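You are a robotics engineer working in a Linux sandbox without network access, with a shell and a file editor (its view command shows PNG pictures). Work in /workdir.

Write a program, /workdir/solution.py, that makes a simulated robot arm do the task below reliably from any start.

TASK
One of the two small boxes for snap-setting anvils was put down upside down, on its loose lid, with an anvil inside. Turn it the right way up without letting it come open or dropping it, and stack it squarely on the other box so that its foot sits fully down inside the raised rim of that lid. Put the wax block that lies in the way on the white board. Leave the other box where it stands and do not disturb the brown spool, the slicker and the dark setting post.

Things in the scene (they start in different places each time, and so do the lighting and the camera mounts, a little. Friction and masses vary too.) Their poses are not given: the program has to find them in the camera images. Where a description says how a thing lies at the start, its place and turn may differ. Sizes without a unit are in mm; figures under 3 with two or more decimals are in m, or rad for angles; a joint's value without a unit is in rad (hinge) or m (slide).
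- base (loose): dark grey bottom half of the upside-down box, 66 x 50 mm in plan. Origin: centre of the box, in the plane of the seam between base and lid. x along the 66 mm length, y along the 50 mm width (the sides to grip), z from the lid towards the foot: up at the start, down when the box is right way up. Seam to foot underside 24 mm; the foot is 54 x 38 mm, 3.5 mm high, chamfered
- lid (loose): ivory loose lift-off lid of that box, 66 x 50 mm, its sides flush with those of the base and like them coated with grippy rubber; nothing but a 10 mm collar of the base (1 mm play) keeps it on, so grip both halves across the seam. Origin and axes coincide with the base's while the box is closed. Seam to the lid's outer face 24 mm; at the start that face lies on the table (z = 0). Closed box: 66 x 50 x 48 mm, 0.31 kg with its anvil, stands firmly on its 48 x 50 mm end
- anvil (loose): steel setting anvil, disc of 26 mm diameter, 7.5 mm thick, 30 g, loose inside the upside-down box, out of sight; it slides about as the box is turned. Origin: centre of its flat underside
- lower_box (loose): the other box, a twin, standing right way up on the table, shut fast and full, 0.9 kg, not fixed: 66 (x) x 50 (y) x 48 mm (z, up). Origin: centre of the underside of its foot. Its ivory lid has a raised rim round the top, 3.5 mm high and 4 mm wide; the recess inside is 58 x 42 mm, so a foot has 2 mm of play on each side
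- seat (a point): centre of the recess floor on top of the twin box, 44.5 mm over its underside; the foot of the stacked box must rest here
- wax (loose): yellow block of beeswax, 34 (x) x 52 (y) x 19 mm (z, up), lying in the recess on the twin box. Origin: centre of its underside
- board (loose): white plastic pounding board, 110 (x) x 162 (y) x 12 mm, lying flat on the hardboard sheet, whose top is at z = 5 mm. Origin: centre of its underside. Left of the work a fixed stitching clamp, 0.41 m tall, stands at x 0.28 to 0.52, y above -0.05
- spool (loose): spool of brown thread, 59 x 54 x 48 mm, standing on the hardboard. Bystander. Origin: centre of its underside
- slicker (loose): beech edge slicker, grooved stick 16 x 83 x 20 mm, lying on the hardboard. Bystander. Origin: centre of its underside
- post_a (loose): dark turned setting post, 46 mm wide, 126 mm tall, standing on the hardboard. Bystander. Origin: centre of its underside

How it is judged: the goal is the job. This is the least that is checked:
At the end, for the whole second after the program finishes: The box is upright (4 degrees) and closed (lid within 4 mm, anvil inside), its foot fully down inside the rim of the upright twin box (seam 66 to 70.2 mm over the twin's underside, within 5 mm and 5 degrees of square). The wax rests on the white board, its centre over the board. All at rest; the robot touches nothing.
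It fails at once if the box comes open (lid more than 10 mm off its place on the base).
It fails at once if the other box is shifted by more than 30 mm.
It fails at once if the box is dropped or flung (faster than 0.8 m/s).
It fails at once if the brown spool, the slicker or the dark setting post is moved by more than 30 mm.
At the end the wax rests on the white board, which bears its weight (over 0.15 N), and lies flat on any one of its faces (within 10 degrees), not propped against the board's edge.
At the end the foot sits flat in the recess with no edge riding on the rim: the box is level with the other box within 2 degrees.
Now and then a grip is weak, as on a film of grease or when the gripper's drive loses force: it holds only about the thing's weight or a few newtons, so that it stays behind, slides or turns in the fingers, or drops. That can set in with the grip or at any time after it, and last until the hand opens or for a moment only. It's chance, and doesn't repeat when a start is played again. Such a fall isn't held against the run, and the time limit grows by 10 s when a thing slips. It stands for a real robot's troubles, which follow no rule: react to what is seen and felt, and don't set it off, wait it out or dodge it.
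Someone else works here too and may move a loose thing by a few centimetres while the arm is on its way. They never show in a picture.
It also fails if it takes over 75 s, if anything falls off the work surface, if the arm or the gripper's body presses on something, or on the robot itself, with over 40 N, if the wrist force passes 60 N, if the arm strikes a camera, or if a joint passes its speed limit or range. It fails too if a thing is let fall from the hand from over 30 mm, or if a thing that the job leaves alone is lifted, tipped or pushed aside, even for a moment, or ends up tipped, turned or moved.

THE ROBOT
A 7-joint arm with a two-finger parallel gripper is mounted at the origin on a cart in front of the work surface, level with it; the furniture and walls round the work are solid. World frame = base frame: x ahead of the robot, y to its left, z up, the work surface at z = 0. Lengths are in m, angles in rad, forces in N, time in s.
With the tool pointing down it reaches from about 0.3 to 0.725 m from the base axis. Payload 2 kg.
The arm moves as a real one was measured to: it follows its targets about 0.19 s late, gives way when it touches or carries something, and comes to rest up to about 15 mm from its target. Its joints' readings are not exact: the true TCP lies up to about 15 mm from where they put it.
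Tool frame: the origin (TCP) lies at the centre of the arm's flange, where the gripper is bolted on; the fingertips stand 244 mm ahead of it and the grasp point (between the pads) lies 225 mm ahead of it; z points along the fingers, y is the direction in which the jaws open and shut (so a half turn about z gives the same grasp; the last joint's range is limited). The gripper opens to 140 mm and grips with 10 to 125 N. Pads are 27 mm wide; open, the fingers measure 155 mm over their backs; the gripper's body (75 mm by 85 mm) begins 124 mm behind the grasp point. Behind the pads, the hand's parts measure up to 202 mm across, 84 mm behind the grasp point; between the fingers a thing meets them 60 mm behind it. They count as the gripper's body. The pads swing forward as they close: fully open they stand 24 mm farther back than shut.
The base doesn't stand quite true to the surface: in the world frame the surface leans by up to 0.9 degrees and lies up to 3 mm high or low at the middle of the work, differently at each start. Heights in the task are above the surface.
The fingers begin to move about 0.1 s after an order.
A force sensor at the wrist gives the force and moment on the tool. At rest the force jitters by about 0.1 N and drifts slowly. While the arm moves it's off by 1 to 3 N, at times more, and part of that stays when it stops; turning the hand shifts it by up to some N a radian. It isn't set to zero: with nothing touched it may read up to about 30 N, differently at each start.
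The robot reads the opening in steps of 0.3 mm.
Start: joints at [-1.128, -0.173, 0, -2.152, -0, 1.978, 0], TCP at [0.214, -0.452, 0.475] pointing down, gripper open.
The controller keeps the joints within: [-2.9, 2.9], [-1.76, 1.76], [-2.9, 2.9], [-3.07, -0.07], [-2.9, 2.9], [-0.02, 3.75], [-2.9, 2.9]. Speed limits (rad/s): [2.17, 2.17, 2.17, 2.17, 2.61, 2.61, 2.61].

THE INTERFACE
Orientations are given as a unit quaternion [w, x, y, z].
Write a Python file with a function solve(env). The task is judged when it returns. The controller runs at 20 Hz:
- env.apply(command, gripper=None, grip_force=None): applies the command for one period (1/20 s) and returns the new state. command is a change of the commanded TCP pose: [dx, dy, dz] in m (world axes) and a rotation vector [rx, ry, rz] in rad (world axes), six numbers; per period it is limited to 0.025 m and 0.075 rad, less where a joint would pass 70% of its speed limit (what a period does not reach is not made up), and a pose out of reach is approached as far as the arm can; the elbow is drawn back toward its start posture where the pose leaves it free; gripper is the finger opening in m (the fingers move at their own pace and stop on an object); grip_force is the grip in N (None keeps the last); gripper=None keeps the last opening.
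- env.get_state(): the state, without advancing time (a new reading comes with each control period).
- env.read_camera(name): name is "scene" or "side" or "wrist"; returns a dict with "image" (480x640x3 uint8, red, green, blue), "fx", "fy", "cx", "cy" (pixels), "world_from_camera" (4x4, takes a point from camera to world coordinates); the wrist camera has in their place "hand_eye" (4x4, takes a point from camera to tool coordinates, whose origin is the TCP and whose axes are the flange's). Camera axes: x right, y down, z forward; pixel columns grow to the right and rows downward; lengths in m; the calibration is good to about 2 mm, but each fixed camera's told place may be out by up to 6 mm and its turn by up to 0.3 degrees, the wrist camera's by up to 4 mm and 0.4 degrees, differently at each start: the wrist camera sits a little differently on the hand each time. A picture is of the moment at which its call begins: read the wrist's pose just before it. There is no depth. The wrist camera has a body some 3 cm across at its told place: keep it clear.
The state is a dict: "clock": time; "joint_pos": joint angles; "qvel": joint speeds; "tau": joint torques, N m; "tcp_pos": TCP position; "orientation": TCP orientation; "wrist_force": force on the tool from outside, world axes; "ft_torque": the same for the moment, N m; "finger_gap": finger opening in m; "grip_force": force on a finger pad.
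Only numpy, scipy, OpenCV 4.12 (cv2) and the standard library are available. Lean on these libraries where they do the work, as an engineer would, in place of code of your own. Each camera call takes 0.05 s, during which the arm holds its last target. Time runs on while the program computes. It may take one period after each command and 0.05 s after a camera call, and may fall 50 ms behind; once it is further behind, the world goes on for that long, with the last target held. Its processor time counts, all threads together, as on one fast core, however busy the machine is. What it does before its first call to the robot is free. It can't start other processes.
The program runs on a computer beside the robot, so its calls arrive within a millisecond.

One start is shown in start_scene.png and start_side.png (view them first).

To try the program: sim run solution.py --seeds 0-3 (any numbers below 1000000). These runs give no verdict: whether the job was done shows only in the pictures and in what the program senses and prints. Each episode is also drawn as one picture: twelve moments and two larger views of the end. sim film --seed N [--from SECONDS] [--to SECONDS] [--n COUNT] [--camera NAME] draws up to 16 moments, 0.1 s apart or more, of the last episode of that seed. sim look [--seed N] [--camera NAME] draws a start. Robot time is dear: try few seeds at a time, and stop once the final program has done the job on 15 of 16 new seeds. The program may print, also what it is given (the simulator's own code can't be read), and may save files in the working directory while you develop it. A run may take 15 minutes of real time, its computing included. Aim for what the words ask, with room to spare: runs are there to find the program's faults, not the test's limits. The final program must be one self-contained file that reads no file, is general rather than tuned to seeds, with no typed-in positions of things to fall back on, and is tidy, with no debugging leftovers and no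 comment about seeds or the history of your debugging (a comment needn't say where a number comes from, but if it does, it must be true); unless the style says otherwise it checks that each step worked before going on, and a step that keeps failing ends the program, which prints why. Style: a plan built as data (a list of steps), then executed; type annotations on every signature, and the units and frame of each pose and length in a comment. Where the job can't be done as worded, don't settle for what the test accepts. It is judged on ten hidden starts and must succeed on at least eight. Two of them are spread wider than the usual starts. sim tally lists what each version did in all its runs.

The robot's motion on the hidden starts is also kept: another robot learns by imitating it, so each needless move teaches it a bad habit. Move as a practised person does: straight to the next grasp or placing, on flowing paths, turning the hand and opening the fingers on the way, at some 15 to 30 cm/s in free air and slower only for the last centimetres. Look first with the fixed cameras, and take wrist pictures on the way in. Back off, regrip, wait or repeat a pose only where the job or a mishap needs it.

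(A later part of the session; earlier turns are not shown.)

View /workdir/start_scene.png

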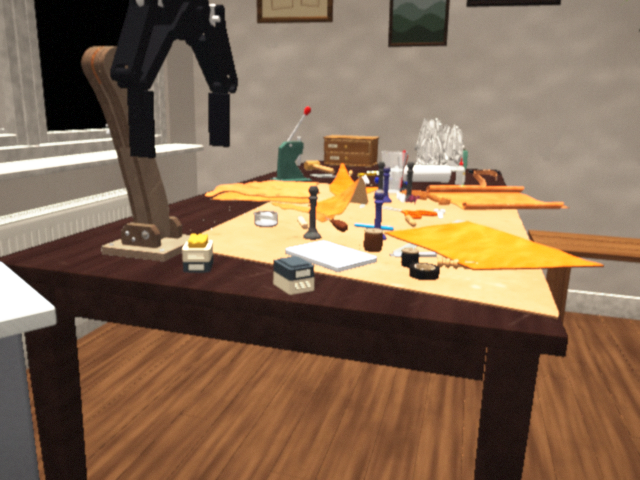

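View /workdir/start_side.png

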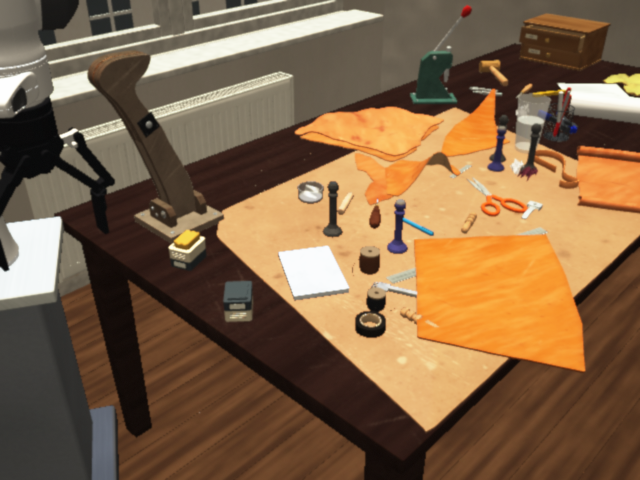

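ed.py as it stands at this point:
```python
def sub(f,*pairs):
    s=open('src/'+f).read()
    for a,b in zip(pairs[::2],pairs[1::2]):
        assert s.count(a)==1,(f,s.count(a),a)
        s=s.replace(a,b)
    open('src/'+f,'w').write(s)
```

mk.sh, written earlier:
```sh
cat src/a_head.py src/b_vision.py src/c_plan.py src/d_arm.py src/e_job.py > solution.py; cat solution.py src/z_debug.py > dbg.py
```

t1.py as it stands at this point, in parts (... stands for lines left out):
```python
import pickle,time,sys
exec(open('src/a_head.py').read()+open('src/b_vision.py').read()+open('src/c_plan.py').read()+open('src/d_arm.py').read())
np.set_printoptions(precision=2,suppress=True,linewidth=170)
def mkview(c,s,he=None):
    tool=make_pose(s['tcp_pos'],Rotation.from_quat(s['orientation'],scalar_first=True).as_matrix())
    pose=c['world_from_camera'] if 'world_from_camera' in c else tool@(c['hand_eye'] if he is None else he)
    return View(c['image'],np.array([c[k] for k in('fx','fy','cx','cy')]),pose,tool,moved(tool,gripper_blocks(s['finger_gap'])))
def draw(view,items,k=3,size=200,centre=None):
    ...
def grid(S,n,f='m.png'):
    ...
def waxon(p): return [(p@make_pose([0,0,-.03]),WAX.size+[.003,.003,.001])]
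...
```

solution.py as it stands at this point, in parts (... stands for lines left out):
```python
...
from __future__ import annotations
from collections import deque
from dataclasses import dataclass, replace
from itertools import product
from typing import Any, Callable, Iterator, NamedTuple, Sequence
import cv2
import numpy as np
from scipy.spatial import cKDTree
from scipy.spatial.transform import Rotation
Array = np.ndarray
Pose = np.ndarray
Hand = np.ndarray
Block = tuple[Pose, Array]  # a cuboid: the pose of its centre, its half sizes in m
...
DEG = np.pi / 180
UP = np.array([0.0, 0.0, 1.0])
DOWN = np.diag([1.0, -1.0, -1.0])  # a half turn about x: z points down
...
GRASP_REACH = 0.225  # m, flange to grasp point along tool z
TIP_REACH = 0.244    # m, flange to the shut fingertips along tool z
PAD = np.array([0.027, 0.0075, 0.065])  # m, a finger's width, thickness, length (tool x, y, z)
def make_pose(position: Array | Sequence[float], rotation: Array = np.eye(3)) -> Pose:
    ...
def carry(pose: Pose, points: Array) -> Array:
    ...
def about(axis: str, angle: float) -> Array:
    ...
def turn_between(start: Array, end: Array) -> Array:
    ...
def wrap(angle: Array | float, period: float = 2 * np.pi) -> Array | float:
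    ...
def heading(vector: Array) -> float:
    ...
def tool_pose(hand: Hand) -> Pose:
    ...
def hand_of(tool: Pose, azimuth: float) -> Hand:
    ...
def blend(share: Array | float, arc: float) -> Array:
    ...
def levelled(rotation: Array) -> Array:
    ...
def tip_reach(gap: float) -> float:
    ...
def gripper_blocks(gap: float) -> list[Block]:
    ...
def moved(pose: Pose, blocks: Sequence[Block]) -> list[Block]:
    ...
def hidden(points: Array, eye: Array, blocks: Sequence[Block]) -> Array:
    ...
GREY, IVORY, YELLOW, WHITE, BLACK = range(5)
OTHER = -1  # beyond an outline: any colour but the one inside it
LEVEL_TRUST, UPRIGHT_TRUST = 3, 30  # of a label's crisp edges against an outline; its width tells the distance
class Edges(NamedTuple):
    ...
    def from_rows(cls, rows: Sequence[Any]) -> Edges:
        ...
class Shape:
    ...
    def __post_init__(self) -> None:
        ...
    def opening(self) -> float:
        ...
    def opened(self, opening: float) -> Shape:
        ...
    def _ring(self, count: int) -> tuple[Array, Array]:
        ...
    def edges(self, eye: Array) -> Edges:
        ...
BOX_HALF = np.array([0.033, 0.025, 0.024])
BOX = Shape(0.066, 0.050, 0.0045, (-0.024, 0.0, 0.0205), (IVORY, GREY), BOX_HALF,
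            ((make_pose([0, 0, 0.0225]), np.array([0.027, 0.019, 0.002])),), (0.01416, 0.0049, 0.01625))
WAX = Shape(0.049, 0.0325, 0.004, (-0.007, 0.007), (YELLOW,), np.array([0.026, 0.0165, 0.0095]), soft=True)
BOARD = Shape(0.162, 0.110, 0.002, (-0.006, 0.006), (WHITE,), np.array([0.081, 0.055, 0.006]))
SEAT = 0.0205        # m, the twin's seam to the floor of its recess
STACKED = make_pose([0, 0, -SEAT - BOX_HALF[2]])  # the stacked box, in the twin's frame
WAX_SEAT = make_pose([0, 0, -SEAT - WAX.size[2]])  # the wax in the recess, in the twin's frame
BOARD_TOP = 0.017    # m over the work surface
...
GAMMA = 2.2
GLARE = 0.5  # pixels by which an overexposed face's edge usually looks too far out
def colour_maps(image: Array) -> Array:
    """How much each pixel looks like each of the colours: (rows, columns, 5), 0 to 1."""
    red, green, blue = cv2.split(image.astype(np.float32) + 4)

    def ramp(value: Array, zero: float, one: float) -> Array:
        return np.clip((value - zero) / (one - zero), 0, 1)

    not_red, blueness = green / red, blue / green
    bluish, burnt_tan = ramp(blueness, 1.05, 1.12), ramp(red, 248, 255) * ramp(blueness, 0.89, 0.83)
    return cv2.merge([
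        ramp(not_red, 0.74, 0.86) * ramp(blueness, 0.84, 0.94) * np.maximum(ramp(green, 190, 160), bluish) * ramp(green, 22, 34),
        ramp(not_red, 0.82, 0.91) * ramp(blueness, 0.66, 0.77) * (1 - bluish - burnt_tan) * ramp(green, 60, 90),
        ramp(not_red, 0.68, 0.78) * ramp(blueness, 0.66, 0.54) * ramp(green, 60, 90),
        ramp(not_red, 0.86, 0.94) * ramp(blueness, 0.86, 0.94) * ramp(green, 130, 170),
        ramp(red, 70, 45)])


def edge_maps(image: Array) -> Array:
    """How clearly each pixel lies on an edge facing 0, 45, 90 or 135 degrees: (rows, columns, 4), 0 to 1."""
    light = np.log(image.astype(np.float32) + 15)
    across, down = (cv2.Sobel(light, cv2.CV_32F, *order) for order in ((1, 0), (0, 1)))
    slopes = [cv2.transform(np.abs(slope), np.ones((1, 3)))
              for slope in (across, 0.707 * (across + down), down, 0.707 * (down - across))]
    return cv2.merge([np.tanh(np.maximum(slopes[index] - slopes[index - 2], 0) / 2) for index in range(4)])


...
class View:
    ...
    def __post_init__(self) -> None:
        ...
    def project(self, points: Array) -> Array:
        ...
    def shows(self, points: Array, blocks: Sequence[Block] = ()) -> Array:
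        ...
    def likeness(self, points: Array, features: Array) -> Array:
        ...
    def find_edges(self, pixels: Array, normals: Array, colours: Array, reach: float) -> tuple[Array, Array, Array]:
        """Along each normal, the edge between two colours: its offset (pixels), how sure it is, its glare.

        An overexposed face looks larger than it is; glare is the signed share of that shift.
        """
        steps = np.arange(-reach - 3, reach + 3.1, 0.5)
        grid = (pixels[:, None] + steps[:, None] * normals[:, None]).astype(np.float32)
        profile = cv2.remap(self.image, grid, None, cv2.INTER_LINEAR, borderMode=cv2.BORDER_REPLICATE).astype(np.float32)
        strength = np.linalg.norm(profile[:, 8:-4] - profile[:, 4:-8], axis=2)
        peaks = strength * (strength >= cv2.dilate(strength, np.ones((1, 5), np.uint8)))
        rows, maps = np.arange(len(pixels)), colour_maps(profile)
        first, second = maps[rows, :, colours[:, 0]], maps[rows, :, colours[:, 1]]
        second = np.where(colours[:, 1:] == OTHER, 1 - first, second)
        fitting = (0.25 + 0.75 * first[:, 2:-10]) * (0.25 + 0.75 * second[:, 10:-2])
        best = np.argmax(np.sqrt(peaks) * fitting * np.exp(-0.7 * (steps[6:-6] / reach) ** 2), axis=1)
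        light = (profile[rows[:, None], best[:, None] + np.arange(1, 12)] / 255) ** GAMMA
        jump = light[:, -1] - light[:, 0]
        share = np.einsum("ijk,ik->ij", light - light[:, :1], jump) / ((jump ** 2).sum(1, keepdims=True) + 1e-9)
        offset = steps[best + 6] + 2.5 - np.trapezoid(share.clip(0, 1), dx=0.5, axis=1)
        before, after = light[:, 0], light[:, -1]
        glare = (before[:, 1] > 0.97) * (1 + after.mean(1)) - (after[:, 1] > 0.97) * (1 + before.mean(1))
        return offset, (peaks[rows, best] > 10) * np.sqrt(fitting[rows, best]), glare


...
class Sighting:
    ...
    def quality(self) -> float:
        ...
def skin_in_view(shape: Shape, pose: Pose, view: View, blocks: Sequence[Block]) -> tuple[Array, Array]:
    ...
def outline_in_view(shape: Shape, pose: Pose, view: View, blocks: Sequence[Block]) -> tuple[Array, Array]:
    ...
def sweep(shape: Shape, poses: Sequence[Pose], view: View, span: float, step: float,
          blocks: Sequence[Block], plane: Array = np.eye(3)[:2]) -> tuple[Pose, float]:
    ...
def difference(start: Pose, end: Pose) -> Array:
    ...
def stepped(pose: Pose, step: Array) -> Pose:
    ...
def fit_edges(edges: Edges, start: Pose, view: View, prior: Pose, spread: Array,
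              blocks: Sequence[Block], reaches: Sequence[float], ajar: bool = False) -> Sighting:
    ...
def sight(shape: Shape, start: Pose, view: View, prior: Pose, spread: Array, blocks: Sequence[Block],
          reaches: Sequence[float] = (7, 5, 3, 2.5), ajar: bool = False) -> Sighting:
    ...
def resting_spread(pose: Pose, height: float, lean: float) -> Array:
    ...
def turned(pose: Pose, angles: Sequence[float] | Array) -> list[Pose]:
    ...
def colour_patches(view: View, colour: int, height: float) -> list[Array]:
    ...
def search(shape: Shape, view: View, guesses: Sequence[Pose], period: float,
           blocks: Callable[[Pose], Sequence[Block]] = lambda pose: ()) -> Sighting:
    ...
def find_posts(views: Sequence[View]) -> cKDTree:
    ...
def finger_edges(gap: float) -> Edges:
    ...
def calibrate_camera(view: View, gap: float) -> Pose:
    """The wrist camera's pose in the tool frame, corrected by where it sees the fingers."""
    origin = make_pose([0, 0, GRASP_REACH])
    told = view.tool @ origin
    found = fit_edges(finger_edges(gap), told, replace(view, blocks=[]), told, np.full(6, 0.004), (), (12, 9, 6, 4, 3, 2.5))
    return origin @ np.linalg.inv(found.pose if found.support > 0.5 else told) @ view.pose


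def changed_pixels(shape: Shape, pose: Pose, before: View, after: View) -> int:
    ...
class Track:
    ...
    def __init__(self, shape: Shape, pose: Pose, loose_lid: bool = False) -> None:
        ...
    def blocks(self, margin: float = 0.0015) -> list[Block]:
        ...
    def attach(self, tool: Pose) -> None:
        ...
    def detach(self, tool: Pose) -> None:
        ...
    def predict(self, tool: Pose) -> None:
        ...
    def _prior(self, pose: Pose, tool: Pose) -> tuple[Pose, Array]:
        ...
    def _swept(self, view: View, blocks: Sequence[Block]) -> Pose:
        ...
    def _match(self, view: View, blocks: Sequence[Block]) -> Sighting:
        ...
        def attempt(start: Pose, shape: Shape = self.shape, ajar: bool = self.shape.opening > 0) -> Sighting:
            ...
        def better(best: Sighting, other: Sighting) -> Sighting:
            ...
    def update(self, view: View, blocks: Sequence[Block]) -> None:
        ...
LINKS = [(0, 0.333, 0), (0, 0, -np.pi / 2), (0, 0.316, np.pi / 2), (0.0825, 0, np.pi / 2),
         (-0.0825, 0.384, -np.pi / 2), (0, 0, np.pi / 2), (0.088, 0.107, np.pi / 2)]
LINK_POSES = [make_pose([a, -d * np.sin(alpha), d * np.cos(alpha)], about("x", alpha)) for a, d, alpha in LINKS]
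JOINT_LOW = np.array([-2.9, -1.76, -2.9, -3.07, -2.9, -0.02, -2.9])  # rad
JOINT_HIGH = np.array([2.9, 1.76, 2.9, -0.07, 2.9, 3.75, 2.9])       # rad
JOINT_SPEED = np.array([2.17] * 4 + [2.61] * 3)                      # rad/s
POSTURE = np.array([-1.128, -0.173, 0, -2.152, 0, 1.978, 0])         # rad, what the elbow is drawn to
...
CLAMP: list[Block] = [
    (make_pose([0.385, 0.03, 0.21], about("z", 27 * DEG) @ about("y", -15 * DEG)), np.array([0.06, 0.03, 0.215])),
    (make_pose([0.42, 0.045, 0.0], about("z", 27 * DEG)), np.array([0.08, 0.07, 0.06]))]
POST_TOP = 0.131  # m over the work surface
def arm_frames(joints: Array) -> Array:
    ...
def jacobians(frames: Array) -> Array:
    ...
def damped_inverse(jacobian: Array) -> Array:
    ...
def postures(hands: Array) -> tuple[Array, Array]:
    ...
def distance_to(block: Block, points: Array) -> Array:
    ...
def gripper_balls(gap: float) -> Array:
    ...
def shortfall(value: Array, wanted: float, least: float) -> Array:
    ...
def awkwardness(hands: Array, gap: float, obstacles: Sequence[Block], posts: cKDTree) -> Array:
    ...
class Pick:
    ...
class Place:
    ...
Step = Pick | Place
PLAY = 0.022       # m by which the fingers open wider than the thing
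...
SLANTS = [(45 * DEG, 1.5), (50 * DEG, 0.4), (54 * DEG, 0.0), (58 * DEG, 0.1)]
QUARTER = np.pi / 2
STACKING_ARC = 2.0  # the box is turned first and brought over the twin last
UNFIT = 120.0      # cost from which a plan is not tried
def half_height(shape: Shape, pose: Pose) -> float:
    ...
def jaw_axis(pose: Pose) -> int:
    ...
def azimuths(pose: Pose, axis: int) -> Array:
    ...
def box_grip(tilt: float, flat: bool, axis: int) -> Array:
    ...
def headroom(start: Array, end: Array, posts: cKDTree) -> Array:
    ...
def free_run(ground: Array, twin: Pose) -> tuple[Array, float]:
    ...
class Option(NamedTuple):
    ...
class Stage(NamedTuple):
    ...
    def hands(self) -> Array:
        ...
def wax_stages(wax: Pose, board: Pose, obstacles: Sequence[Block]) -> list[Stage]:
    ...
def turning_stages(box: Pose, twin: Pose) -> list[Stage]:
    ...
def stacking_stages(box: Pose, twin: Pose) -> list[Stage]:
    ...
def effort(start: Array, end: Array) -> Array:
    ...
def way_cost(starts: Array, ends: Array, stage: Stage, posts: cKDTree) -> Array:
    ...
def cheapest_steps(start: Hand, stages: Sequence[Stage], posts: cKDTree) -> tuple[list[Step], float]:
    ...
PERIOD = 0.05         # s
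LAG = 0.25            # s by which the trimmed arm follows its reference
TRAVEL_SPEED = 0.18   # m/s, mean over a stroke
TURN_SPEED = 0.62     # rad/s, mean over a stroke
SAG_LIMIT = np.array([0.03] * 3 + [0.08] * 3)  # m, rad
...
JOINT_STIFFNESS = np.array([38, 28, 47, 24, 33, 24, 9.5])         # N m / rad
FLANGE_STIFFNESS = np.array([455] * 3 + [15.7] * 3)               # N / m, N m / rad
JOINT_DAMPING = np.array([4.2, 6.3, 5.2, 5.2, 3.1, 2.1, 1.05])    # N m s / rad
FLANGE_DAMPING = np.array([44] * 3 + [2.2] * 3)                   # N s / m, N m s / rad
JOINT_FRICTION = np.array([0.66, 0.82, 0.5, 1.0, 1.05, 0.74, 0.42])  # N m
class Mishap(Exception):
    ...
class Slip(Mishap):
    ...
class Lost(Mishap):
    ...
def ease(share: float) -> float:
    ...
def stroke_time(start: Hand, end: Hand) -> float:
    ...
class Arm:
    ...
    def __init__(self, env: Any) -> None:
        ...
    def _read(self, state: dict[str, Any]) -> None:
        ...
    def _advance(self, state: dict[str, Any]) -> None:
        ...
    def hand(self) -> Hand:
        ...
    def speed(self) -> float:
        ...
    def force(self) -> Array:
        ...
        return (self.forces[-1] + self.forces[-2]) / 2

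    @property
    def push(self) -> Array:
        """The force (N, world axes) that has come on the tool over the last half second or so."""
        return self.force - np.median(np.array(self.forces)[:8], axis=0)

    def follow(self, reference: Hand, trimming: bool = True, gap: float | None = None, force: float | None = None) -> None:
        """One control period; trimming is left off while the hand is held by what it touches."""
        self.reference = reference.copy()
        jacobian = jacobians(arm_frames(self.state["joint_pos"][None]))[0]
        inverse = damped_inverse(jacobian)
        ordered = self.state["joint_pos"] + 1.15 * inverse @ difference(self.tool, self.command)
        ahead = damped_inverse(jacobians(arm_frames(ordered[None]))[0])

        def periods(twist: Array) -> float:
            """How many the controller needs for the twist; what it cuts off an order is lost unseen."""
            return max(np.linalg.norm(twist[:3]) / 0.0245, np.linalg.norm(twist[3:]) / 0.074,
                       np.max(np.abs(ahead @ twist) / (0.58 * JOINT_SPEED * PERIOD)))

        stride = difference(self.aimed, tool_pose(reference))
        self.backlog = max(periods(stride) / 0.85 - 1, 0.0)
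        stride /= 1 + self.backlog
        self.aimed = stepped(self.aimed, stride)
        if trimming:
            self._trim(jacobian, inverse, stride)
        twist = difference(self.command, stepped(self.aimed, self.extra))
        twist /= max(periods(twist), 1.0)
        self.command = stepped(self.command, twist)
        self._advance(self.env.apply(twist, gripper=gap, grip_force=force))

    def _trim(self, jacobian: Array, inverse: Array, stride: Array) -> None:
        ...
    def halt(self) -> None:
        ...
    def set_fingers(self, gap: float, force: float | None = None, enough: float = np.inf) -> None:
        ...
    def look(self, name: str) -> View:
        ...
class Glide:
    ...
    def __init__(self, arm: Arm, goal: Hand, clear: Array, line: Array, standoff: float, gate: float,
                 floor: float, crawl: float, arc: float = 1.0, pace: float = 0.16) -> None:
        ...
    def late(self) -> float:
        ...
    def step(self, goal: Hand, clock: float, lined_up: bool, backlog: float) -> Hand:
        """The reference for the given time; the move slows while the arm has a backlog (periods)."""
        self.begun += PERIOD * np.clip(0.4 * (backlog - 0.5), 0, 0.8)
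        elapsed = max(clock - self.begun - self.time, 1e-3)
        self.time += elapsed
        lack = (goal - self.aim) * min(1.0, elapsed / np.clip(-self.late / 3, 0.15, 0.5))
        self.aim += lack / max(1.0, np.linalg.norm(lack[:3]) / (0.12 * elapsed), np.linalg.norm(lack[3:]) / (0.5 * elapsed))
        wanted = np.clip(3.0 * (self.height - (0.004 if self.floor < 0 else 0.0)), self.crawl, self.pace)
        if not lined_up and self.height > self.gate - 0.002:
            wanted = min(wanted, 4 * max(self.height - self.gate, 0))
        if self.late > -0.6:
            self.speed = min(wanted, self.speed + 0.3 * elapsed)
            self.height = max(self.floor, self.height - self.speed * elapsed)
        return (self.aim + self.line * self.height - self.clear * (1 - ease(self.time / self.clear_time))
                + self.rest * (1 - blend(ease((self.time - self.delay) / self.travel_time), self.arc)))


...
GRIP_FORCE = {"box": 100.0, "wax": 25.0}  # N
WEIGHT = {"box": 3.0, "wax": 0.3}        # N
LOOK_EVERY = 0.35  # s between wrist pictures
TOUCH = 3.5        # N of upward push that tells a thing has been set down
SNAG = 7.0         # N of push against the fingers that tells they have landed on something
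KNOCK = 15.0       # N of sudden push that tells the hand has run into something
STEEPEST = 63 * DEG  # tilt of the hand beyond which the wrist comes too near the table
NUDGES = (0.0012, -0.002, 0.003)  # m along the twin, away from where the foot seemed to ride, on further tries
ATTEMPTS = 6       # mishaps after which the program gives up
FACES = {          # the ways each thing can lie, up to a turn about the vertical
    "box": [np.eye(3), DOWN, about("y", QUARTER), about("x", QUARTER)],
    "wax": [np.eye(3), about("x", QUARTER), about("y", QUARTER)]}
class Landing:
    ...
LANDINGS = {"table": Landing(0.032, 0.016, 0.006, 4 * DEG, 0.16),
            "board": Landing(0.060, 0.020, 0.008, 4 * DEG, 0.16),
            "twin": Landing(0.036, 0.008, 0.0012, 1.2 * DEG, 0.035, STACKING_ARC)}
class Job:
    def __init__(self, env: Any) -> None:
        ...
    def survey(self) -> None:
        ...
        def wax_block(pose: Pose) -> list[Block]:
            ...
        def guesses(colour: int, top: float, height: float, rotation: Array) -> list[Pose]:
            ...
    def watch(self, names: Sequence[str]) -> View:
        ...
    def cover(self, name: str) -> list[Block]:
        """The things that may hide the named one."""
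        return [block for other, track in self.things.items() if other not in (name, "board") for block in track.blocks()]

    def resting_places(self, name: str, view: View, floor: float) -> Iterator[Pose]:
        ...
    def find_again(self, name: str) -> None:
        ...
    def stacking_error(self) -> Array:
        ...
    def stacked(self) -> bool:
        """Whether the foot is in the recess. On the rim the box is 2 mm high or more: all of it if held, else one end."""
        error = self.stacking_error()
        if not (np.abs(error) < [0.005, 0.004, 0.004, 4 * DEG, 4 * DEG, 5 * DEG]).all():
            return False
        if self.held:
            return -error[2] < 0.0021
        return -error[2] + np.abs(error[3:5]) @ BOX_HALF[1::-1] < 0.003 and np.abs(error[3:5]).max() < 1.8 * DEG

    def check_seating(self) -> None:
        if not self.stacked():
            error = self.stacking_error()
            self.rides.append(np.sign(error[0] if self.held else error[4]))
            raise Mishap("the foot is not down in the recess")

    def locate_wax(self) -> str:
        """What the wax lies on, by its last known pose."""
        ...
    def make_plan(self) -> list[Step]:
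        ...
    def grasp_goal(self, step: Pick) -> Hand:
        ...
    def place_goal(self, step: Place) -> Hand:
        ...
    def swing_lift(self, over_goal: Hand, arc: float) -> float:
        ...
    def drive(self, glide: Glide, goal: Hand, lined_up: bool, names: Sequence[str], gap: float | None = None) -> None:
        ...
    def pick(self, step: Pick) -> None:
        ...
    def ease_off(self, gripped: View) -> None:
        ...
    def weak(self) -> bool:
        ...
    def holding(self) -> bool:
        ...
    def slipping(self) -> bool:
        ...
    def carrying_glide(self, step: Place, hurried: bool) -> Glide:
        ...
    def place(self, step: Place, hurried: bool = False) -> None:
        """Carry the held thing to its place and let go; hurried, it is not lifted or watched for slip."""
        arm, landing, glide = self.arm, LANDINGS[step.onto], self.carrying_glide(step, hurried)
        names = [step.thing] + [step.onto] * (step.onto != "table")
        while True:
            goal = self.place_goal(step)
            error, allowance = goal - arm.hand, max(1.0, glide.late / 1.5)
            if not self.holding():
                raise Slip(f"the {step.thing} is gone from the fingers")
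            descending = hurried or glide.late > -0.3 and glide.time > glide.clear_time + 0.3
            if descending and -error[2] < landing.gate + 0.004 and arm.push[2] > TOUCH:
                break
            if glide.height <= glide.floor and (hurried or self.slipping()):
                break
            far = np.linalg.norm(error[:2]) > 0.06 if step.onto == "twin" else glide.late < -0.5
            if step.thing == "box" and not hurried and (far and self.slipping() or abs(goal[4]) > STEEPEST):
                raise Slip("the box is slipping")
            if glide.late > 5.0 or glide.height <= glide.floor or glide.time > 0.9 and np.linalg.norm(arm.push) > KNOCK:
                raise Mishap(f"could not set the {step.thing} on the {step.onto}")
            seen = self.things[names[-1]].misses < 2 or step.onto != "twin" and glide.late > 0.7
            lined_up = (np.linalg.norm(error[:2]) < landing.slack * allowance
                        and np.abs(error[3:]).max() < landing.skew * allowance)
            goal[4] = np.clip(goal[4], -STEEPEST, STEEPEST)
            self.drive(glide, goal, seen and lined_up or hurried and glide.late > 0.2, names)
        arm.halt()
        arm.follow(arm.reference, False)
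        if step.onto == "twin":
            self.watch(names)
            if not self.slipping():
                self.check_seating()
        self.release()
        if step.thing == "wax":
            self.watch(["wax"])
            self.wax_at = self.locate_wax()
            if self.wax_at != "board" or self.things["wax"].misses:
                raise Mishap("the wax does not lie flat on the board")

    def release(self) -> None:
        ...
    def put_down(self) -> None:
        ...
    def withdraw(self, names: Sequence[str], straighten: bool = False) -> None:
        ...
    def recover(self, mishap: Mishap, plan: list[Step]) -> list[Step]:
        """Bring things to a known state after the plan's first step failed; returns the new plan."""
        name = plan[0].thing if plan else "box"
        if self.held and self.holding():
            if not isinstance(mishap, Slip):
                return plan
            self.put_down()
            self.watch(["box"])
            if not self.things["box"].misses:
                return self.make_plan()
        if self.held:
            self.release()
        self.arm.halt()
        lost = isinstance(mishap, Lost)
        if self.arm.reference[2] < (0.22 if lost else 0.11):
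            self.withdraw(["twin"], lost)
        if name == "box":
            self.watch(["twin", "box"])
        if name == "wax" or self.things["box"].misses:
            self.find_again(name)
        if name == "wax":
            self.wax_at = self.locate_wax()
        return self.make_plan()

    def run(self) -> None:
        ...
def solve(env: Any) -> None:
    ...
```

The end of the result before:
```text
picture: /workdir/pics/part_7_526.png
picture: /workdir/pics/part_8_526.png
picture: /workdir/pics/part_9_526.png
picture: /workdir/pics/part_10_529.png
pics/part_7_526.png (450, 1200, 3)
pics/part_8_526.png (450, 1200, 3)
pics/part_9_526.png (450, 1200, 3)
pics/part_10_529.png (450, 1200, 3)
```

```bash
cd /workdir; python3 -c "
import cv2,numpy as np
S=[cv2.imread(f'pics/{n}.png')[:,:600] for n in 'part_7_526 part_8_526 part_9_526 part_10_529'.split()]
S=[cv2.resize(s[130:300,235:345],None,fx=4,fy=4,interpolation=cv2.INTER_CUBIC) for s in S]
E=[cv2.resize(cv2.imread(f'pics/film_38_{n}.png')[675+110:675+280,235:345],None,fx=4,fy=4,interpolation=cv2.INTER_CUBIC) for n in (526,529,523,502)]
cv2.imwrite('m.png',np.vstack([np.hstack(S),np.hstack(E)]))"
```

View /workdir/m.png

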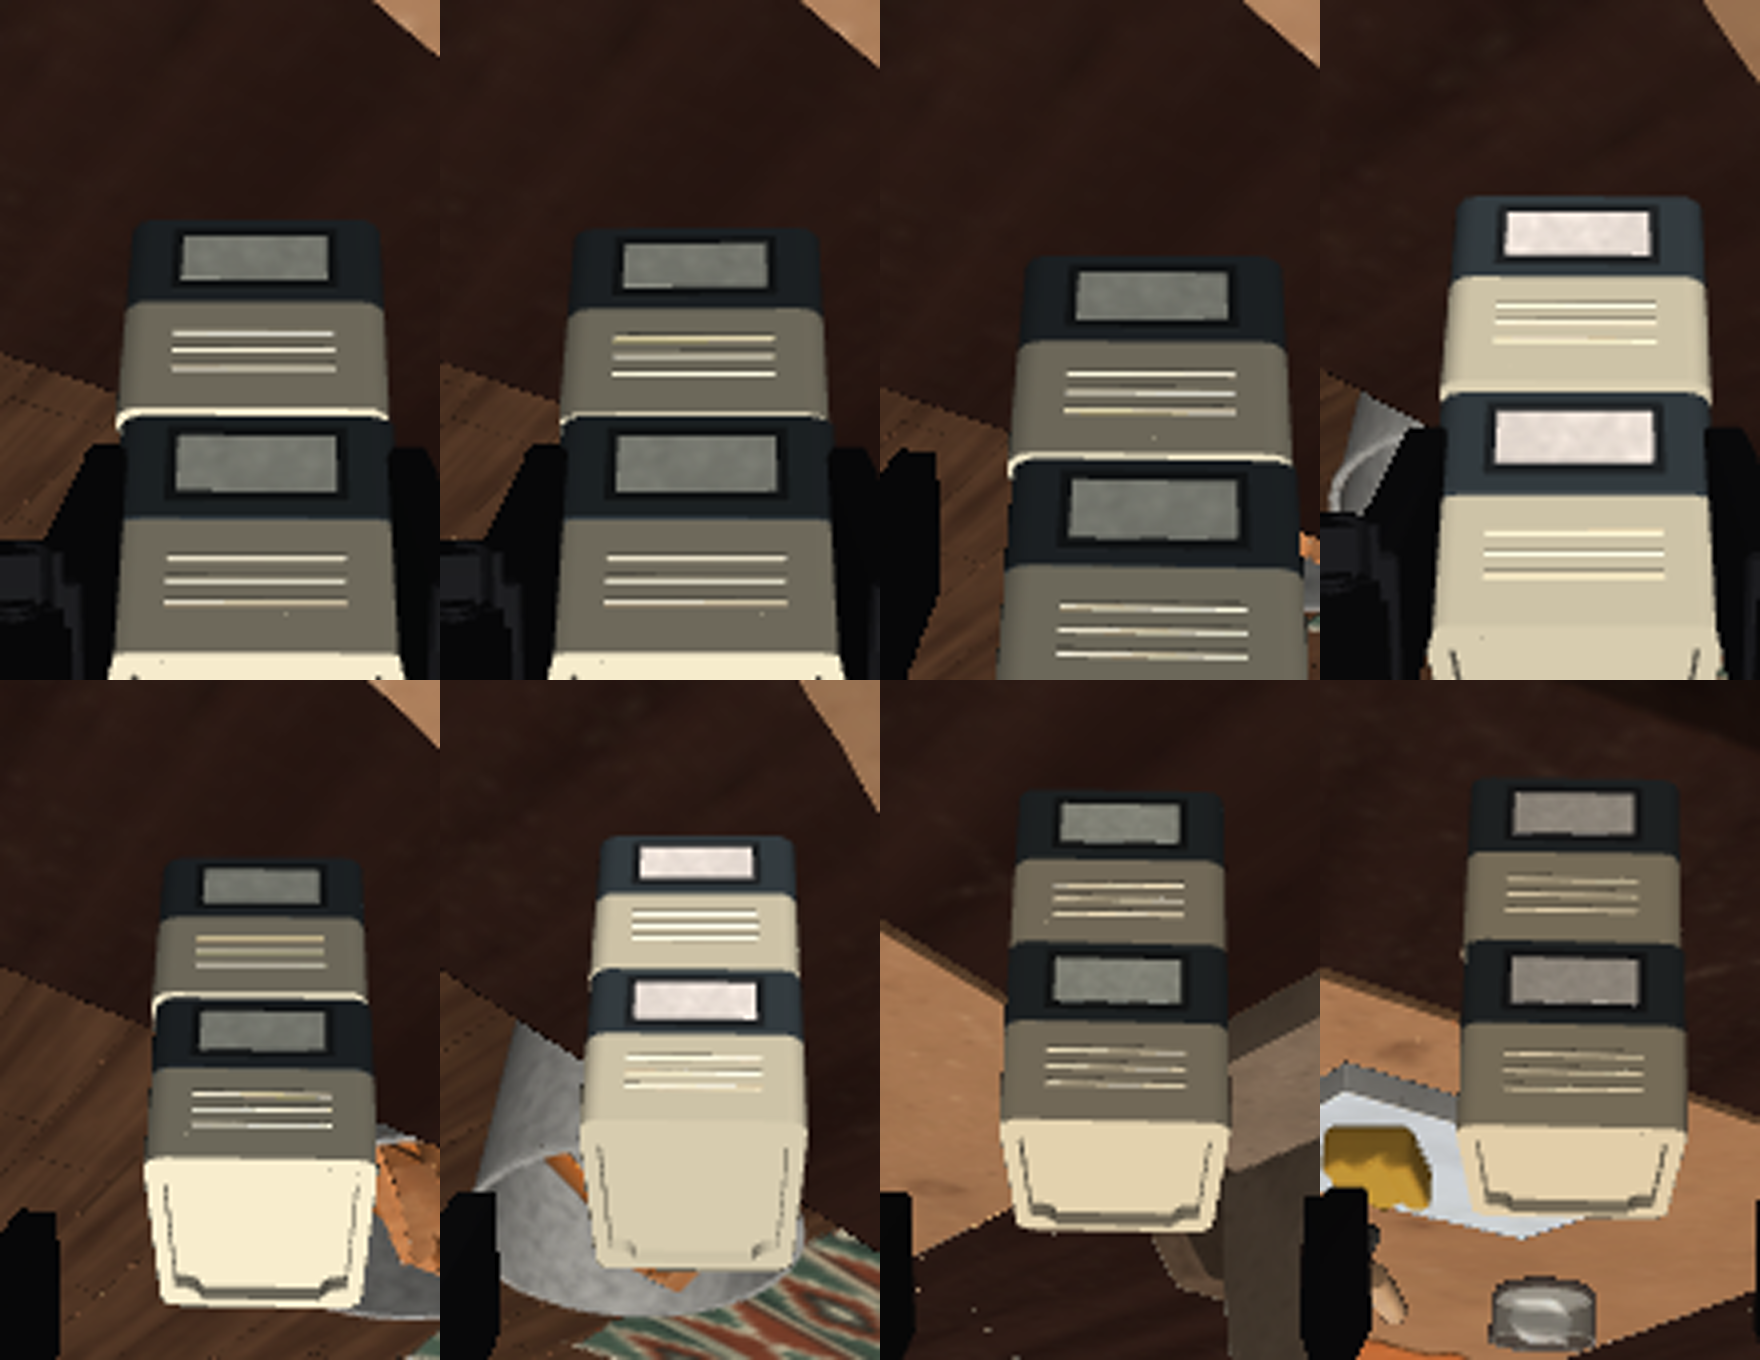

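```bash
cd /workdir; cat > pi.py <<'E'
from t1 import *
np.set_printoptions(precision=1,suppress=True,linewidth=220,formatter={'float':lambda v:'%5.1f'%v})
for k in eval(sys.argv[1]):
    L=pickle.load(open(f'd/run{k}.pkl','rb'));ev=L['ev'];t0=[e[0] for e in ev if e[1]=='place' and 'twin' in e[2]][0];tr=[e[0] for e in ev if e[1]=='release'][-1]
    R=about('z',L['tick'][-1]['ref'][3]);print(k,'az %.0f'%(L['tick'][-1]['ref'][3]/DEG));rows=[];c0=[u for u in L['upd'] if u['name']=='twin'][-1]['pose'][:3,3]
    for i,p in enumerate(L['pics']):
        u={u['name']:u for u in L['upd'] if u['pic']==i}
        if p['t']<t0 or len(u)<2 or p['pose'][2,3]>.3 or u['twin']['misses']: continue
        v=View(np.load(f'd/im/{k}_{i}.npy'),p['lens'],p['pose'],p['tool'],p['blocks']);s='%6.2f'%(p['t']-tr)
        for n in('twin','box'):
            P=u[n]['pose'];f=sight(BOX,P,v,P,np.r_[[.02]*3,[.2]*3],u[n]['blocks'],(4,3,2.5))
            pit=lambda P:(P[:3,2]@R[:,0])/DEG
            face=lambda P:(P[:3,3]-P[:3,0]*np.sign(P[:3,0]@R[:,0])*.033-c0)@R*1e3
            s+=' | %s filt %5.1f free %5.1f +-%.1f v%.2f'%(n,pit(P),pit(f.pose),np.sqrt(R[:,1]@f.error[3:,3:]@R[:,1])/DEG,f.coverage)+str(face(f.pose)[[0,2]])
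        rows.append(s)
    print('\n'.join(rows[:7]+rows[7:][-6:]))
E
python3 pi.py "23,22,15,17,20,21,16,14"
```

```text
23 az -118
 -9.95 | twin filt   0.4 free   1.5 +-2.5 v0.27[-31.6  -4.4] | box filt -54.3 free -54.2 +-0.3 v0.76[-92.7  43.0]
 -7.85 | twin filt   0.3 free   0.7 +-1.0 v0.77[-31.1  -1.4] | box filt -16.5 free -16.3 +-0.4 v0.77[-53.8  87.1]
 -7.50 | twin filt   0.2 free   0.1 +-0.9 v0.78[-32.8  -1.0] | box filt  -2.9 free  -2.5 +-0.3 v0.77[-38.7  65.5]
 -7.15 | twin filt   0.1 free  -0.2 +-0.9 v0.78[-33.4  -1.2] | box filt   0.1 free   0.4 +-0.3 v0.76[-31.3  61.0]
 -6.80 | twin filt   0.1 free   0.1 +-0.9 v0.72[-33.6  -0.8] | box filt   0.4 free   0.5 +-0.4 v0.76[-33.3  51.6]
 -6.45 | twin filt   0.1 free   0.2 +-0.9 v0.70[-33.9  -0.8] | box filt   0.3 free   0.7 +-0.4 v0.76[-33.6  46.7]
 -6.30 | twin filt   0.0 free  -0.0 +-0.9 v0.69[-33.9  -0.7] | box filt   0.6 free   0.9 +-0.4 v0.76[-33.6  45.6]
 -0.50 | twin filt  -0.2 free  -0.6 +-0.9 v0.69[-33.8  -0.1] | box filt  -0.4 free  -0.4 +-0.4 v0.76[-32.5  46.8]
 -0.15 | twin filt  -0.2 free   0.3 +-0.7 v0.69[-33.8   0.1] | box filt   0.2 free   0.2 +-0.4 v0.76[-32.3  46.1]
 -0.05 | twin filt  -0.1 free   0.6 +-0.7 v0.69[-33.9  -0.1] | box filt   0.4 free   0.8 +-0.4 v0.76[-32.7  45.9]
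  0.30 | twin filt  -0.0 free   1.3 +-0.7 v0.69[-34.6  -0.6] | box filt   1.0 free   1.6 +-0.4 v1.00[-33.9  44.9]
  0.65 | twin filt  -0.0 free   0.4 +-0.9 v0.69[-34.3   0.4] | box filt   1.1 free   1.2 +-0.3 v1.00[-33.8  46.1]
  1.00 | twin filt   0.0 free  -1.5 +-1.2 v0.69[-32.0  -0.4] | box filt   1.0 free   1.3 +-0.4 v1.00[-32.0  45.8]
22 az -102
 -7.11 | twin filt   0.6 free   1.4 +-0.8 v0.90[-32.8  -4.3] | box filt -40.9 free -40.9 +-0.4 v0.77[-103.0  45.3]
 -5.01 | twin filt   0.4 free   0.2 +-1.4 v0.75[-29.5  -2.0] | box filt -20.4 free -20.5 +-0.4 v0.77[-61.3  90.3]
 -4.65 | twin filt   0.2 free  -1.8 +-2.0 v0.81[-33.0   0.6] | box filt  -6.5 free  -6.2 +-0.6 v0.77[-43.5  78.9]
 -4.30 | twin filt   0.1 free  -0.0 +-1.6 v0.76[-32.6  -1.0] | box filt  -0.3 free  -0.2 +-0.5 v0.77[-36.5  63.9]
 -3.95 | twin filt   0.1 free  -1.0 +-1.6 v0.74[-33.0  -1.2] | box filt   0.2 free   0.3 +-0.5 v0.77[-35.3  58.4]
 -3.60 | twin filt  -0.0 free  -0.9 +-1.5 v0.71[-32.8  -1.4] | box filt   0.3 free   0.3 +-0.5 v0.77[-35.9  52.2]
 -3.30 | twin filt  -0.1 free  -5.6 +-1.1 v0.69[-32.6  -0.4] | box filt   0.3 free   0.3 +-0.5 v0.77[-36.6  48.7]
 -0.50 | twin filt  -0.2 free  -0.8 +-1.5 v0.70[-32.6  -1.3] | box filt  -0.1 free  -0.3 +-0.5 v0.79[-37.9  52.0]
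 -0.15 | twin filt  -0.2 free  -1.1 +-1.5 v0.59[-33.0  -1.2] | box filt  -0.1 free  -0.2 +-0.5 v0.77[-37.6  48.1]
 -0.05 | twin filt  -0.2 free  -1.0 +-1.5 v0.59[-33.0  -1.3] | box filt  -0.0 free  -0.2 +-0.5 v0.77[-37.3  47.7]
  0.30 | twin filt  -0.2 free  -1.4 +-1.5 v0.59[-33.0  -1.1] | box filt   0.5 free   0.6 +-0.4 v1.00[-33.4  44.4]
  0.65 | twin filt  -0.3 free  -2.1 +-1.1 v0.68[-32.6  -0.5] | box filt   0.4 free   0.4 +-0.5 v1.00[-33.2  45.0]
  1.00 | twin filt  -0.3 free  -2.0 +-1.3 v0.68[-31.2  -1.4] | box filt   0.3 free   2.1 +-1.0 v1.00[-32.3  44.8]
15 az 71
 -2.60 | twin filt  -0.4 free  -1.4 +-0.7 v1.00[-35.9   7.9] | box filt -26.0 free -25.8 +-0.4 v0.77[ 27.6 109.1]
 -2.25 | twin filt  -0.6 free  -1.2 +-0.5 v1.00[-36.4   5.7] | box filt -16.5 free -16.2 +-0.4 v0.77[  3.4  97.7]
 -1.90 | twin filt  -0.5 free  -0.9 +-0.6 v1.00[-34.3   2.6] | box filt  -8.3 free  -9.1 +-0.4 v0.77[-13.3  88.9]
 -1.55 | twin filt  -0.6 free  -2.4 +-0.9 v0.85[-33.1   1.4] | box filt  -2.8 free  -2.2 +-0.4 v0.77[-28.2  73.4]
 -1.20 | twin filt  -0.7 free  -2.5 +-1.1 v0.70[-31.9   1.5] | box filt  -0.6 free  -0.2 +-0.4 v0.76[-35.5  52.3]
 -0.85 | twin filt  -0.7 free  -2.4 +-1.0 v0.73[-32.1   1.3] | box filt  -0.6 free  -0.5 +-0.4 v0.77[-32.0  55.9]
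 -0.50 | twin filt  -0.8 free  -2.9 +-1.1 v0.70[-31.0   0.7] | box filt  -0.6 free  -0.5 +-0.3 v0.76[-32.5  49.8]
 -0.15 | twin filt  -0.8 free  -2.6 +-1.0 v0.69[-32.0   1.4] | box filt  -0.4 free  -0.3 +-0.4 v0.76[-31.9  46.8]
 -0.05 | twin filt  -0.7 free  -2.7 +-1.0 v0.69[-31.8   1.1] | box filt  -0.2 free  -0.2 +-0.4 v0.76[-32.0  46.8]
  0.30 | twin filt  -0.7 free  -2.0 +-1.2 v0.62[-32.3   1.3] | box filt  -0.4 free  -2.2 +-0.4 v1.00[-32.2  46.5]
  0.65 | twin filt  -0.7 free  -2.2 +-1.2 v0.62[-32.8   1.8] | box filt  -0.5 free  -1.6 +-0.4 v1.00[-32.8  46.9]
  1.00 | twin filt  -0.6 free  -2.1 +-1.3 v0.64[-32.2  -0.4] | box filt  -0.6 free  -1.5 +-0.5 v1.00[-32.9  45.4]
17 az 52
 -7.40 | twin filt  -0.4 free  -1.3 +-0.8 v0.88[-33.8   8.9] | box filt  54.0 free  53.9 +-0.3 v0.77[ 71.6 -10.3]
 -3.90 | twin filt  -0.1 free  -0.1 +-1.4 v0.35[-29.4  11.0] | box filt  -7.7 free  -7.4 +-0.7 v0.77[ 30.5 107.5]
 -3.55 | twin filt   0.1 free   0.5 +-1.0 v0.60[-30.6  10.7] | box filt -11.4 free -11.0 +-0.6 v0.77[ 24.9 107.0]
 -3.20 | twin filt  -0.0 free  -0.2 +-1.7 v0.72[-31.6  10.0] | box filt -13.7 free -13.2 +-0.6 v0.77[ 19.4 103.7]
 -2.85 | twin filt  -0.3 free  -0.8 +-0.7 v0.89[-32.0   7.3] | box filt -14.6 free -14.1 +-0.5 v0.77[ 12.4 100.7]
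 -2.50 | twin filt  -0.7 free  -1.3 +-0.6 v1.00[-34.1   5.6] | box filt -12.5 free -12.3 +-0.4 v0.77[  1.5  99.2]
 -2.15 | twin filt  -0.9 free  -1.4 +-0.5 v1.00[-34.9   3.8] | box filt  -7.6 free  -7.4 +-0.4 v0.77[-12.9  93.3]
 -0.75 | twin filt  -0.6 free  -2.4 +-1.2 v0.74[-31.7   0.2] | box filt  -0.7 free  -0.7 +-0.3 v0.77[-31.9  54.7]
 -0.40 | twin filt  -0.6 free  -2.7 +-1.5 v0.67[-31.1  -0.1] | box filt  -0.7 free  -0.8 +-0.3 v0.77[-30.8  48.4]
 -0.05 | twin filt  -0.5 free  -7.5 +-2.3 v0.66[-31.4   0.5] | box filt  -0.7 free  -0.7 +-0.3 v0.76[-30.5  45.7]
  0.30 | twin filt  -0.5 free  -6.1 +-2.1 v0.66[-31.2   0.4] | box filt  -0.7 free  -0.9 +-0.3 v0.99[-31.4  45.7]
  0.65 | twin filt  -0.5 free  -6.6 +-1.7 v0.66[-31.5   1.2] | box filt  -0.8 free  -1.4 +-0.4 v1.00[-31.9  46.6]
  1.00 | twin filt  -0.4 free  -4.5 +-1.4 v0.69[-32.4   0.1] | box filt  -0.7 free  -0.7 +-0.6 v1.00[-31.5  45.3]
20 az 69
 -6.85 | twin filt  -0.6 free  -0.6 +-0.4 v1.00[-34.6  -1.5] | box filt  57.2 free  57.2 +-0.3 v0.76[-247.7 -16.6]
 -6.50 | twin filt  -0.5 free  -0.6 +-0.4 v1.00[-34.9  -1.5] | box filt  57.2 free  57.2 +-0.3 v0.76[-248.6  -6.1]
 -6.15 | twin filt  -0.5 free  -0.7 +-0.4 v1.00[-35.4  -1.1] | box filt  57.2 free  57.2 +-0.3 v0.76[-249.6  -3.1]
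 -4.40 | twin filt  -0.7 free  -1.6 +-2.0 v0.46[-30.0  -2.2] | box filt   9.0 free   9.0 +-0.7 v0.76[-216.4  17.3]
 -4.05 | twin filt  -0.7 free  -0.8 +-0.4 v0.82[-31.2   2.9] | box filt  -1.3 free  -1.3 +-0.7 v0.76[-193.2  68.6]
 -3.70 | twin filt  -0.6 free  -0.7 +-0.5 v0.86[-31.0   3.5] | box filt  -7.7 free  -8.1 +-0.7 v0.77[-177.0  69.5]
 -3.35 | twin filt  -0.4 free  -0.5 +-0.5 v0.98[-31.6   4.3] | box filt -11.9 free -12.0 +-0.8 v0.77[-164.8  73.7]
 -0.55 | twin filt  -0.6 free  -2.1 +-1.1 v0.72[-31.8   1.2] | box filt  -0.4 free  -0.3 +-0.4 v0.77[-32.0  52.9]
 -0.20 | twin filt  -0.5 free  -1.1 +-1.8 v0.55[-32.2   1.4] | box filt  -0.4 free  -0.2 +-0.3 v0.77[-32.9  47.0]
 -0.05 | twin filt  -0.5 free  -1.2 +-1.8 v0.55[-32.1   1.3] | box filt  -0.2 free  -0.1 +-0.3 v0.77[-32.9  46.9]
  0.30 | twin filt  -0.5 free  -1.8 +-1.8 v0.55[-32.1   1.4] | box filt  -0.1 free  -0.1 +-0.3 v1.00[-33.8  46.7]
  0.65 | twin filt  -0.4 free  -1.6 +-1.5 v0.59[-32.4   1.2] | box filt  -0.1 free  -0.0 +-0.3 v1.00[-33.4  46.3]
  1.00 | twin filt  -0.4 free  -0.2 +-1.1 v0.63[-32.8  -0.3] | box filt   0.0 free   0.3 +-0.4 v1.00[-33.3  44.8]
21 az 56
 -6.50 | twin filt  -0.7 free  -1.3 +-0.5 v1.00[-33.9   3.7] | box filt  49.8 free  49.7 +-0.3 v0.75[-44.7 -13.6]
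 -3.70 | twin filt   0.1 free   0.5 +-0.6 v1.00[-31.0   7.0] | box filt -14.5 free -14.6 +-0.6 v0.75[-43.7 103.8]
 -3.35 | twin filt   0.2 free   0.8 +-0.5 v1.00[-31.8   7.2] | box filt -17.2 free -17.2 +-0.6 v0.75[-42.4 102.0]
 -3.00 | twin filt   0.1 free  -0.2 +-0.6 v1.00[-32.3   6.2] | box filt -18.6 free -18.3 +-0.9 v0.75[-41.2  98.4]
 -2.65 | twin filt  -0.1 free  -0.5 +-0.5 v1.00[-33.8   5.7] | box filt -17.1 free -16.6 +-0.7 v0.75[-35.3  98.0]
 -2.30 | twin filt  -0.2 free  -0.5 +-0.6 v1.00[-33.1   2.8] | box filt -10.0 free  -9.7 +-0.4 v0.75[-34.0  94.9]
 -1.95 | twin filt  -0.2 free  -0.7 +-0.5 v1.00[-33.5   2.1] | box filt  -3.7 free  -3.3 +-0.3 v0.75[-34.1  86.2]
 -0.55 | twin filt  -0.4 free  -1.8 +-1.5 v0.70[-31.7   1.0] | box filt  -0.2 free  -0.2 +-0.3 v0.75[-32.8  52.0]
 -0.20 | twin filt  -0.4 free  -2.0 +-1.3 v0.66[-31.9   1.1] | box filt  -0.2 free  -0.2 +-0.3 v0.75[-32.6  46.3]
 -0.05 | twin filt  -0.4 free  -1.4 +-1.3 v0.66[-32.3   1.2] | box filt  -0.1 free  -0.1 +-0.3 v0.75[-32.7  46.2]
  0.30 | twin filt  -0.4 free  -2.0 +-2.0 v0.55[-31.7   0.9] | box filt  -0.4 free  -0.4 +-0.3 v1.00[-33.9  46.2]
  0.65 | twin filt  -0.4 free  -2.4 +-2.1 v0.55[-31.4   0.5] | box filt  -0.2 free  -0.0 +-0.4 v1.00[-33.1  45.8]
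  1.00 | twin filt  -0.3 free  -0.6 +-1.2 v0.66[-33.1   0.1] | box filt  -0.1 free   0.0 +-0.4 v1.00[-33.7  44.9]
16 az 75
 -4.61 | twin filt  -0.9 free  -2.2 +-0.6 v1.00[-35.2   4.4] | box filt -17.8 free -18.1 +-0.5 v0.75[-107.7  -6.0]
 -2.15 | twin filt  -0.7 free  -2.3 +-0.9 v0.86[-33.9   3.6] | box filt -29.1 free -28.7 +-0.6 v0.75[-77.8 100.9]
 -1.80 | twin filt  -0.5 free  -1.3 +-0.9 v0.89[-34.1   3.4] | box filt -21.8 free -21.6 +-0.5 v0.75[-64.6  94.8]
 -1.45 | twin filt  -0.6 free  -2.5 +-1.0 v0.86[-32.6   1.5] | box filt  -8.4 free  -7.8 +-0.3 v0.79[-45.7  82.0]
 -1.10 | twin filt  -0.8 free  -2.9 +-1.1 v0.78[-32.3   1.6] | box filt  -1.6 free  -2.3 +-0.5 v0.79[-32.9  61.2]
 -0.75 | twin filt  -0.8 free  -3.0 +-1.3 v0.74[-31.5   1.2] | box filt  -0.6 free   0.1 +-0.4 v0.79[-31.7  56.8]
 -0.40 | twin filt  -0.6 free  -0.6 +-1.5 v0.66[-32.3   1.6] | box filt  -0.4 free   0.7 +-0.5 v0.78[-32.1  47.9]
 -0.05 | twin filt  -0.6 free  -2.7 +-1.2 v0.66[-31.8   1.4] | box filt  -0.1 free   0.6 +-0.4 v0.78[-32.1  46.9]
  0.30 | twin filt  -0.6 free  -1.4 +-1.1 v0.66[-32.1   1.4] | box filt  -0.2 free  -0.2 +-0.4 v1.00[-32.3  46.5]
  0.65 | twin filt  -0.6 free  -1.7 +-1.2 v0.65[-32.1   1.4] | box filt  -0.2 free  -1.0 +-0.5 v1.00[-32.6  46.7]
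  1.00 | twin filt  -0.6 free  -1.3 +-1.1 v0.68[-32.6  -0.2] | box filt  -0.3 free  -0.7 +-0.4 v1.00[-33.6  45.5]
14 az 63
 -4.55 | twin filt  -0.1 free   0.2 +-3.0 v0.47[-31.5  11.1] | box filt -44.7 free -44.9 +-0.4 v0.75[ 76.6  -9.1]
 -2.45 | twin filt  -0.4 free  -1.7 +-0.7 v1.00[-35.1   7.0] | box filt -31.8 free -31.9 +-0.5 v0.75[ 35.6 111.0]
 -2.10 | twin filt  -0.7 free  -1.9 +-0.6 v1.00[-34.9   4.1] | box filt -19.2 free -19.0 +-0.7 v0.75[  7.5  97.4]
 -1.75 | twin filt  -0.7 free  -1.1 +-0.5 v1.00[-34.1   2.6] | box filt  -8.9 free  -9.0 +-0.4 v0.75[-15.5  87.0]
 -1.40 | twin filt  -0.7 free  -2.3 +-1.4 v0.83[-33.1   2.1] | box filt  -1.8 free  -1.9 +-0.3 v0.75[-30.6  65.0]
 -1.05 | twin filt  -0.6 free  -2.6 +-1.7 v0.74[-32.6   1.6] | box filt  -1.1 free  -1.3 +-0.3 v0.75[-33.2  56.0]
 -0.70 | twin filt  -0.6 free  -2.5 +-1.7 v0.72[-32.1   1.3] | box filt  -0.7 free  -0.8 +-0.4 v0.75[-33.8  53.9]
 -0.35 | twin filt  -0.6 free  -2.9 +-1.5 v0.66[-31.8   1.3] | box filt  -0.7 free  -0.8 +-0.3 v0.75[-32.2  46.4]
 -0.05 | twin filt  -0.5 free  -2.1 +-1.5 v0.66[-32.0   1.0] | box filt  -0.2 free   0.0 +-0.4 v0.75[-32.5  45.9]
  0.30 | twin filt  -0.5 free  -0.7 +-1.4 v0.65[-32.8   1.3] | box filt  -0.8 free  -1.3 +-0.4 v1.00[-32.9  45.8]
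  0.65 | twin filt  -0.4 free  -1.8 +-2.2 v0.55[-32.2   0.9] | box filt  -0.9 free  -1.2 +-0.3 v1.00[-34.1  46.0]
  1.00 | twin filt  -0.4 free  -0.8 +-1.3 v0.62[-32.6  -0.2] | box filt  -0.8 free  -0.7 +-0.4 v1.00[-33.1  44.6]
```

```bash
cd /workdir; python3 - <<'E'
from ed import sub
sub('e_job.py','''        """Whether the foot is in the recess. On the rim the box is 2 mm high or more: all of it if held, else one end."""
''','''        """Whether the foot is in the recess. On the rim the box is at least 2 mm high, or one end of it if let go."""
''','''        if self.held:
            return -error[2] < 0.0021
        return -error[2] + np.abs(error[3:5]) @ BOX_HALF[1::-1] < 0.003 and np.abs(error[3:5]).max() < 1.8 * DEG
''','''        # The steeper the camera looks down, the more an error in distance passes for height.
        sight_line = (self.arm.tool @ self.arm.camera - self.things["box"].pose)[:3, 3]
        height, lean = -error[2] - 0.004 * sight_line[2] / np.linalg.norm(sight_line), np.abs(error[3:5])
        if self.held:
            return height < 0.0015
        return height + lean @ BOX_HALF[1::-1] < 0.0015 and lean.max() < 1.8 * DEG
''','''    def check_seating(self) -> None:
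''','''    def check_seating(self) -> None:
        """Raises a Mishap if the box is not stacked, and notes which way to nudge it next time."""
''','''            if not self.slipping():
                self.check''','''            if not self.slipping() and len(self.rides) < len(NUDGES):  # else it is judged once it stands free
                self.check''',
'''        return [block for other, track in self.things.items() if other not in (name, "board") for block in track.blocks()]''','''        others = [track for other, track in self.things.items() if other not in (name, "board")]
        return [block for track in others for block in track.blocks()]''')
sub('d_arm.py','''    def follow(self, reference: Hand, trimming: bool = True, gap: float | None = None, force: float | None = None) -> None:
''','''    def follow(self, reference: Hand, trimming: bool = True,
               gap: float | None = None, force: float | None = None) -> None:
''','''        self.aim += lack / max(1.0, np.linalg.norm(lack[:3]) / (0.12 * elapsed), np.linalg.norm(lack[3:]) / (0.5 * elapsed))
''','''        self.aim += lack * elapsed / max(elapsed, np.linalg.norm(lack[:3]) / 0.12, np.linalg.norm(lack[3:]) / 0.5)
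''')
sub('b_vision.py','''    return cv2.merge([
        ramp(not_red, 0.74, 0.86) * ramp(blueness, 0.84, 0.94) * np.maximum(ramp(green, 190, 160), bluish) * ramp(green, 22, 34),
''','''    dim = np.maximum(ramp(green, 190, 160), bluish)
    return cv2.merge([
        ramp(not_red, 0.74, 0.86) * ramp(blueness, 0.84, 0.94) * dim * ramp(green, 22, 34),
''','''borderMode=cv2.BORDER_REPLICATE).astype(np.float32)
''','''borderMode=cv2.BORDER_REPLICATE)
        profile = profile.astype(np.float32)
''','''    found = fit_edges(finger_edges(gap), told, replace(view, blocks=[]), told, np.full(6, 0.004), (), (12, 9, 6, 4, 3, 2.5))
''','''    unhidden, reaches = replace(view, blocks=[]), (12, 9, 6, 4, 3, 2.5)
    found = fit_edges(finger_edges(gap), told, unhidden, told, np.full(6, 0.004), (), reaches)
''')
E
sh mk.sh; awk 'length>120{print FILENAME":"FNR": "$0}' solution.py
python3 - <<'E'
import pickle,numpy as np
for k in (13,14,15,17,20,21,22,23):
    L=pickle.load(open(f'/workdir/d/run{k}.pkl','rb'));tr=[e[0] for e in L['ev'] if e[1]=='release'][-1]
    U=[u for u in L['upd'] if u['name']=='box'];o=[]
    for u in ([u for u in U if L['pics'][u['pic']]['t']<tr][-1],[u for u in U if L['pics'][u['pic']]['t']<tr+1.3][-1]):
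        s=(L['pics'][u['pic']]['pose']-u['pose'])[:3,3];o.append(1.5+4*s[2]/np.linalg.norm(s))
    print(k,np.round(o,2))
E
```

```text
13 [2.31 2.91]
14 [2.24 2.83]
15 [2.83 3.39]
17 [2.63 3.17]
20 [2.67 3.23]
21 [2.42 2.99]
22 [3.23 3.7 ]
23 [3.16 3.6 ]
```

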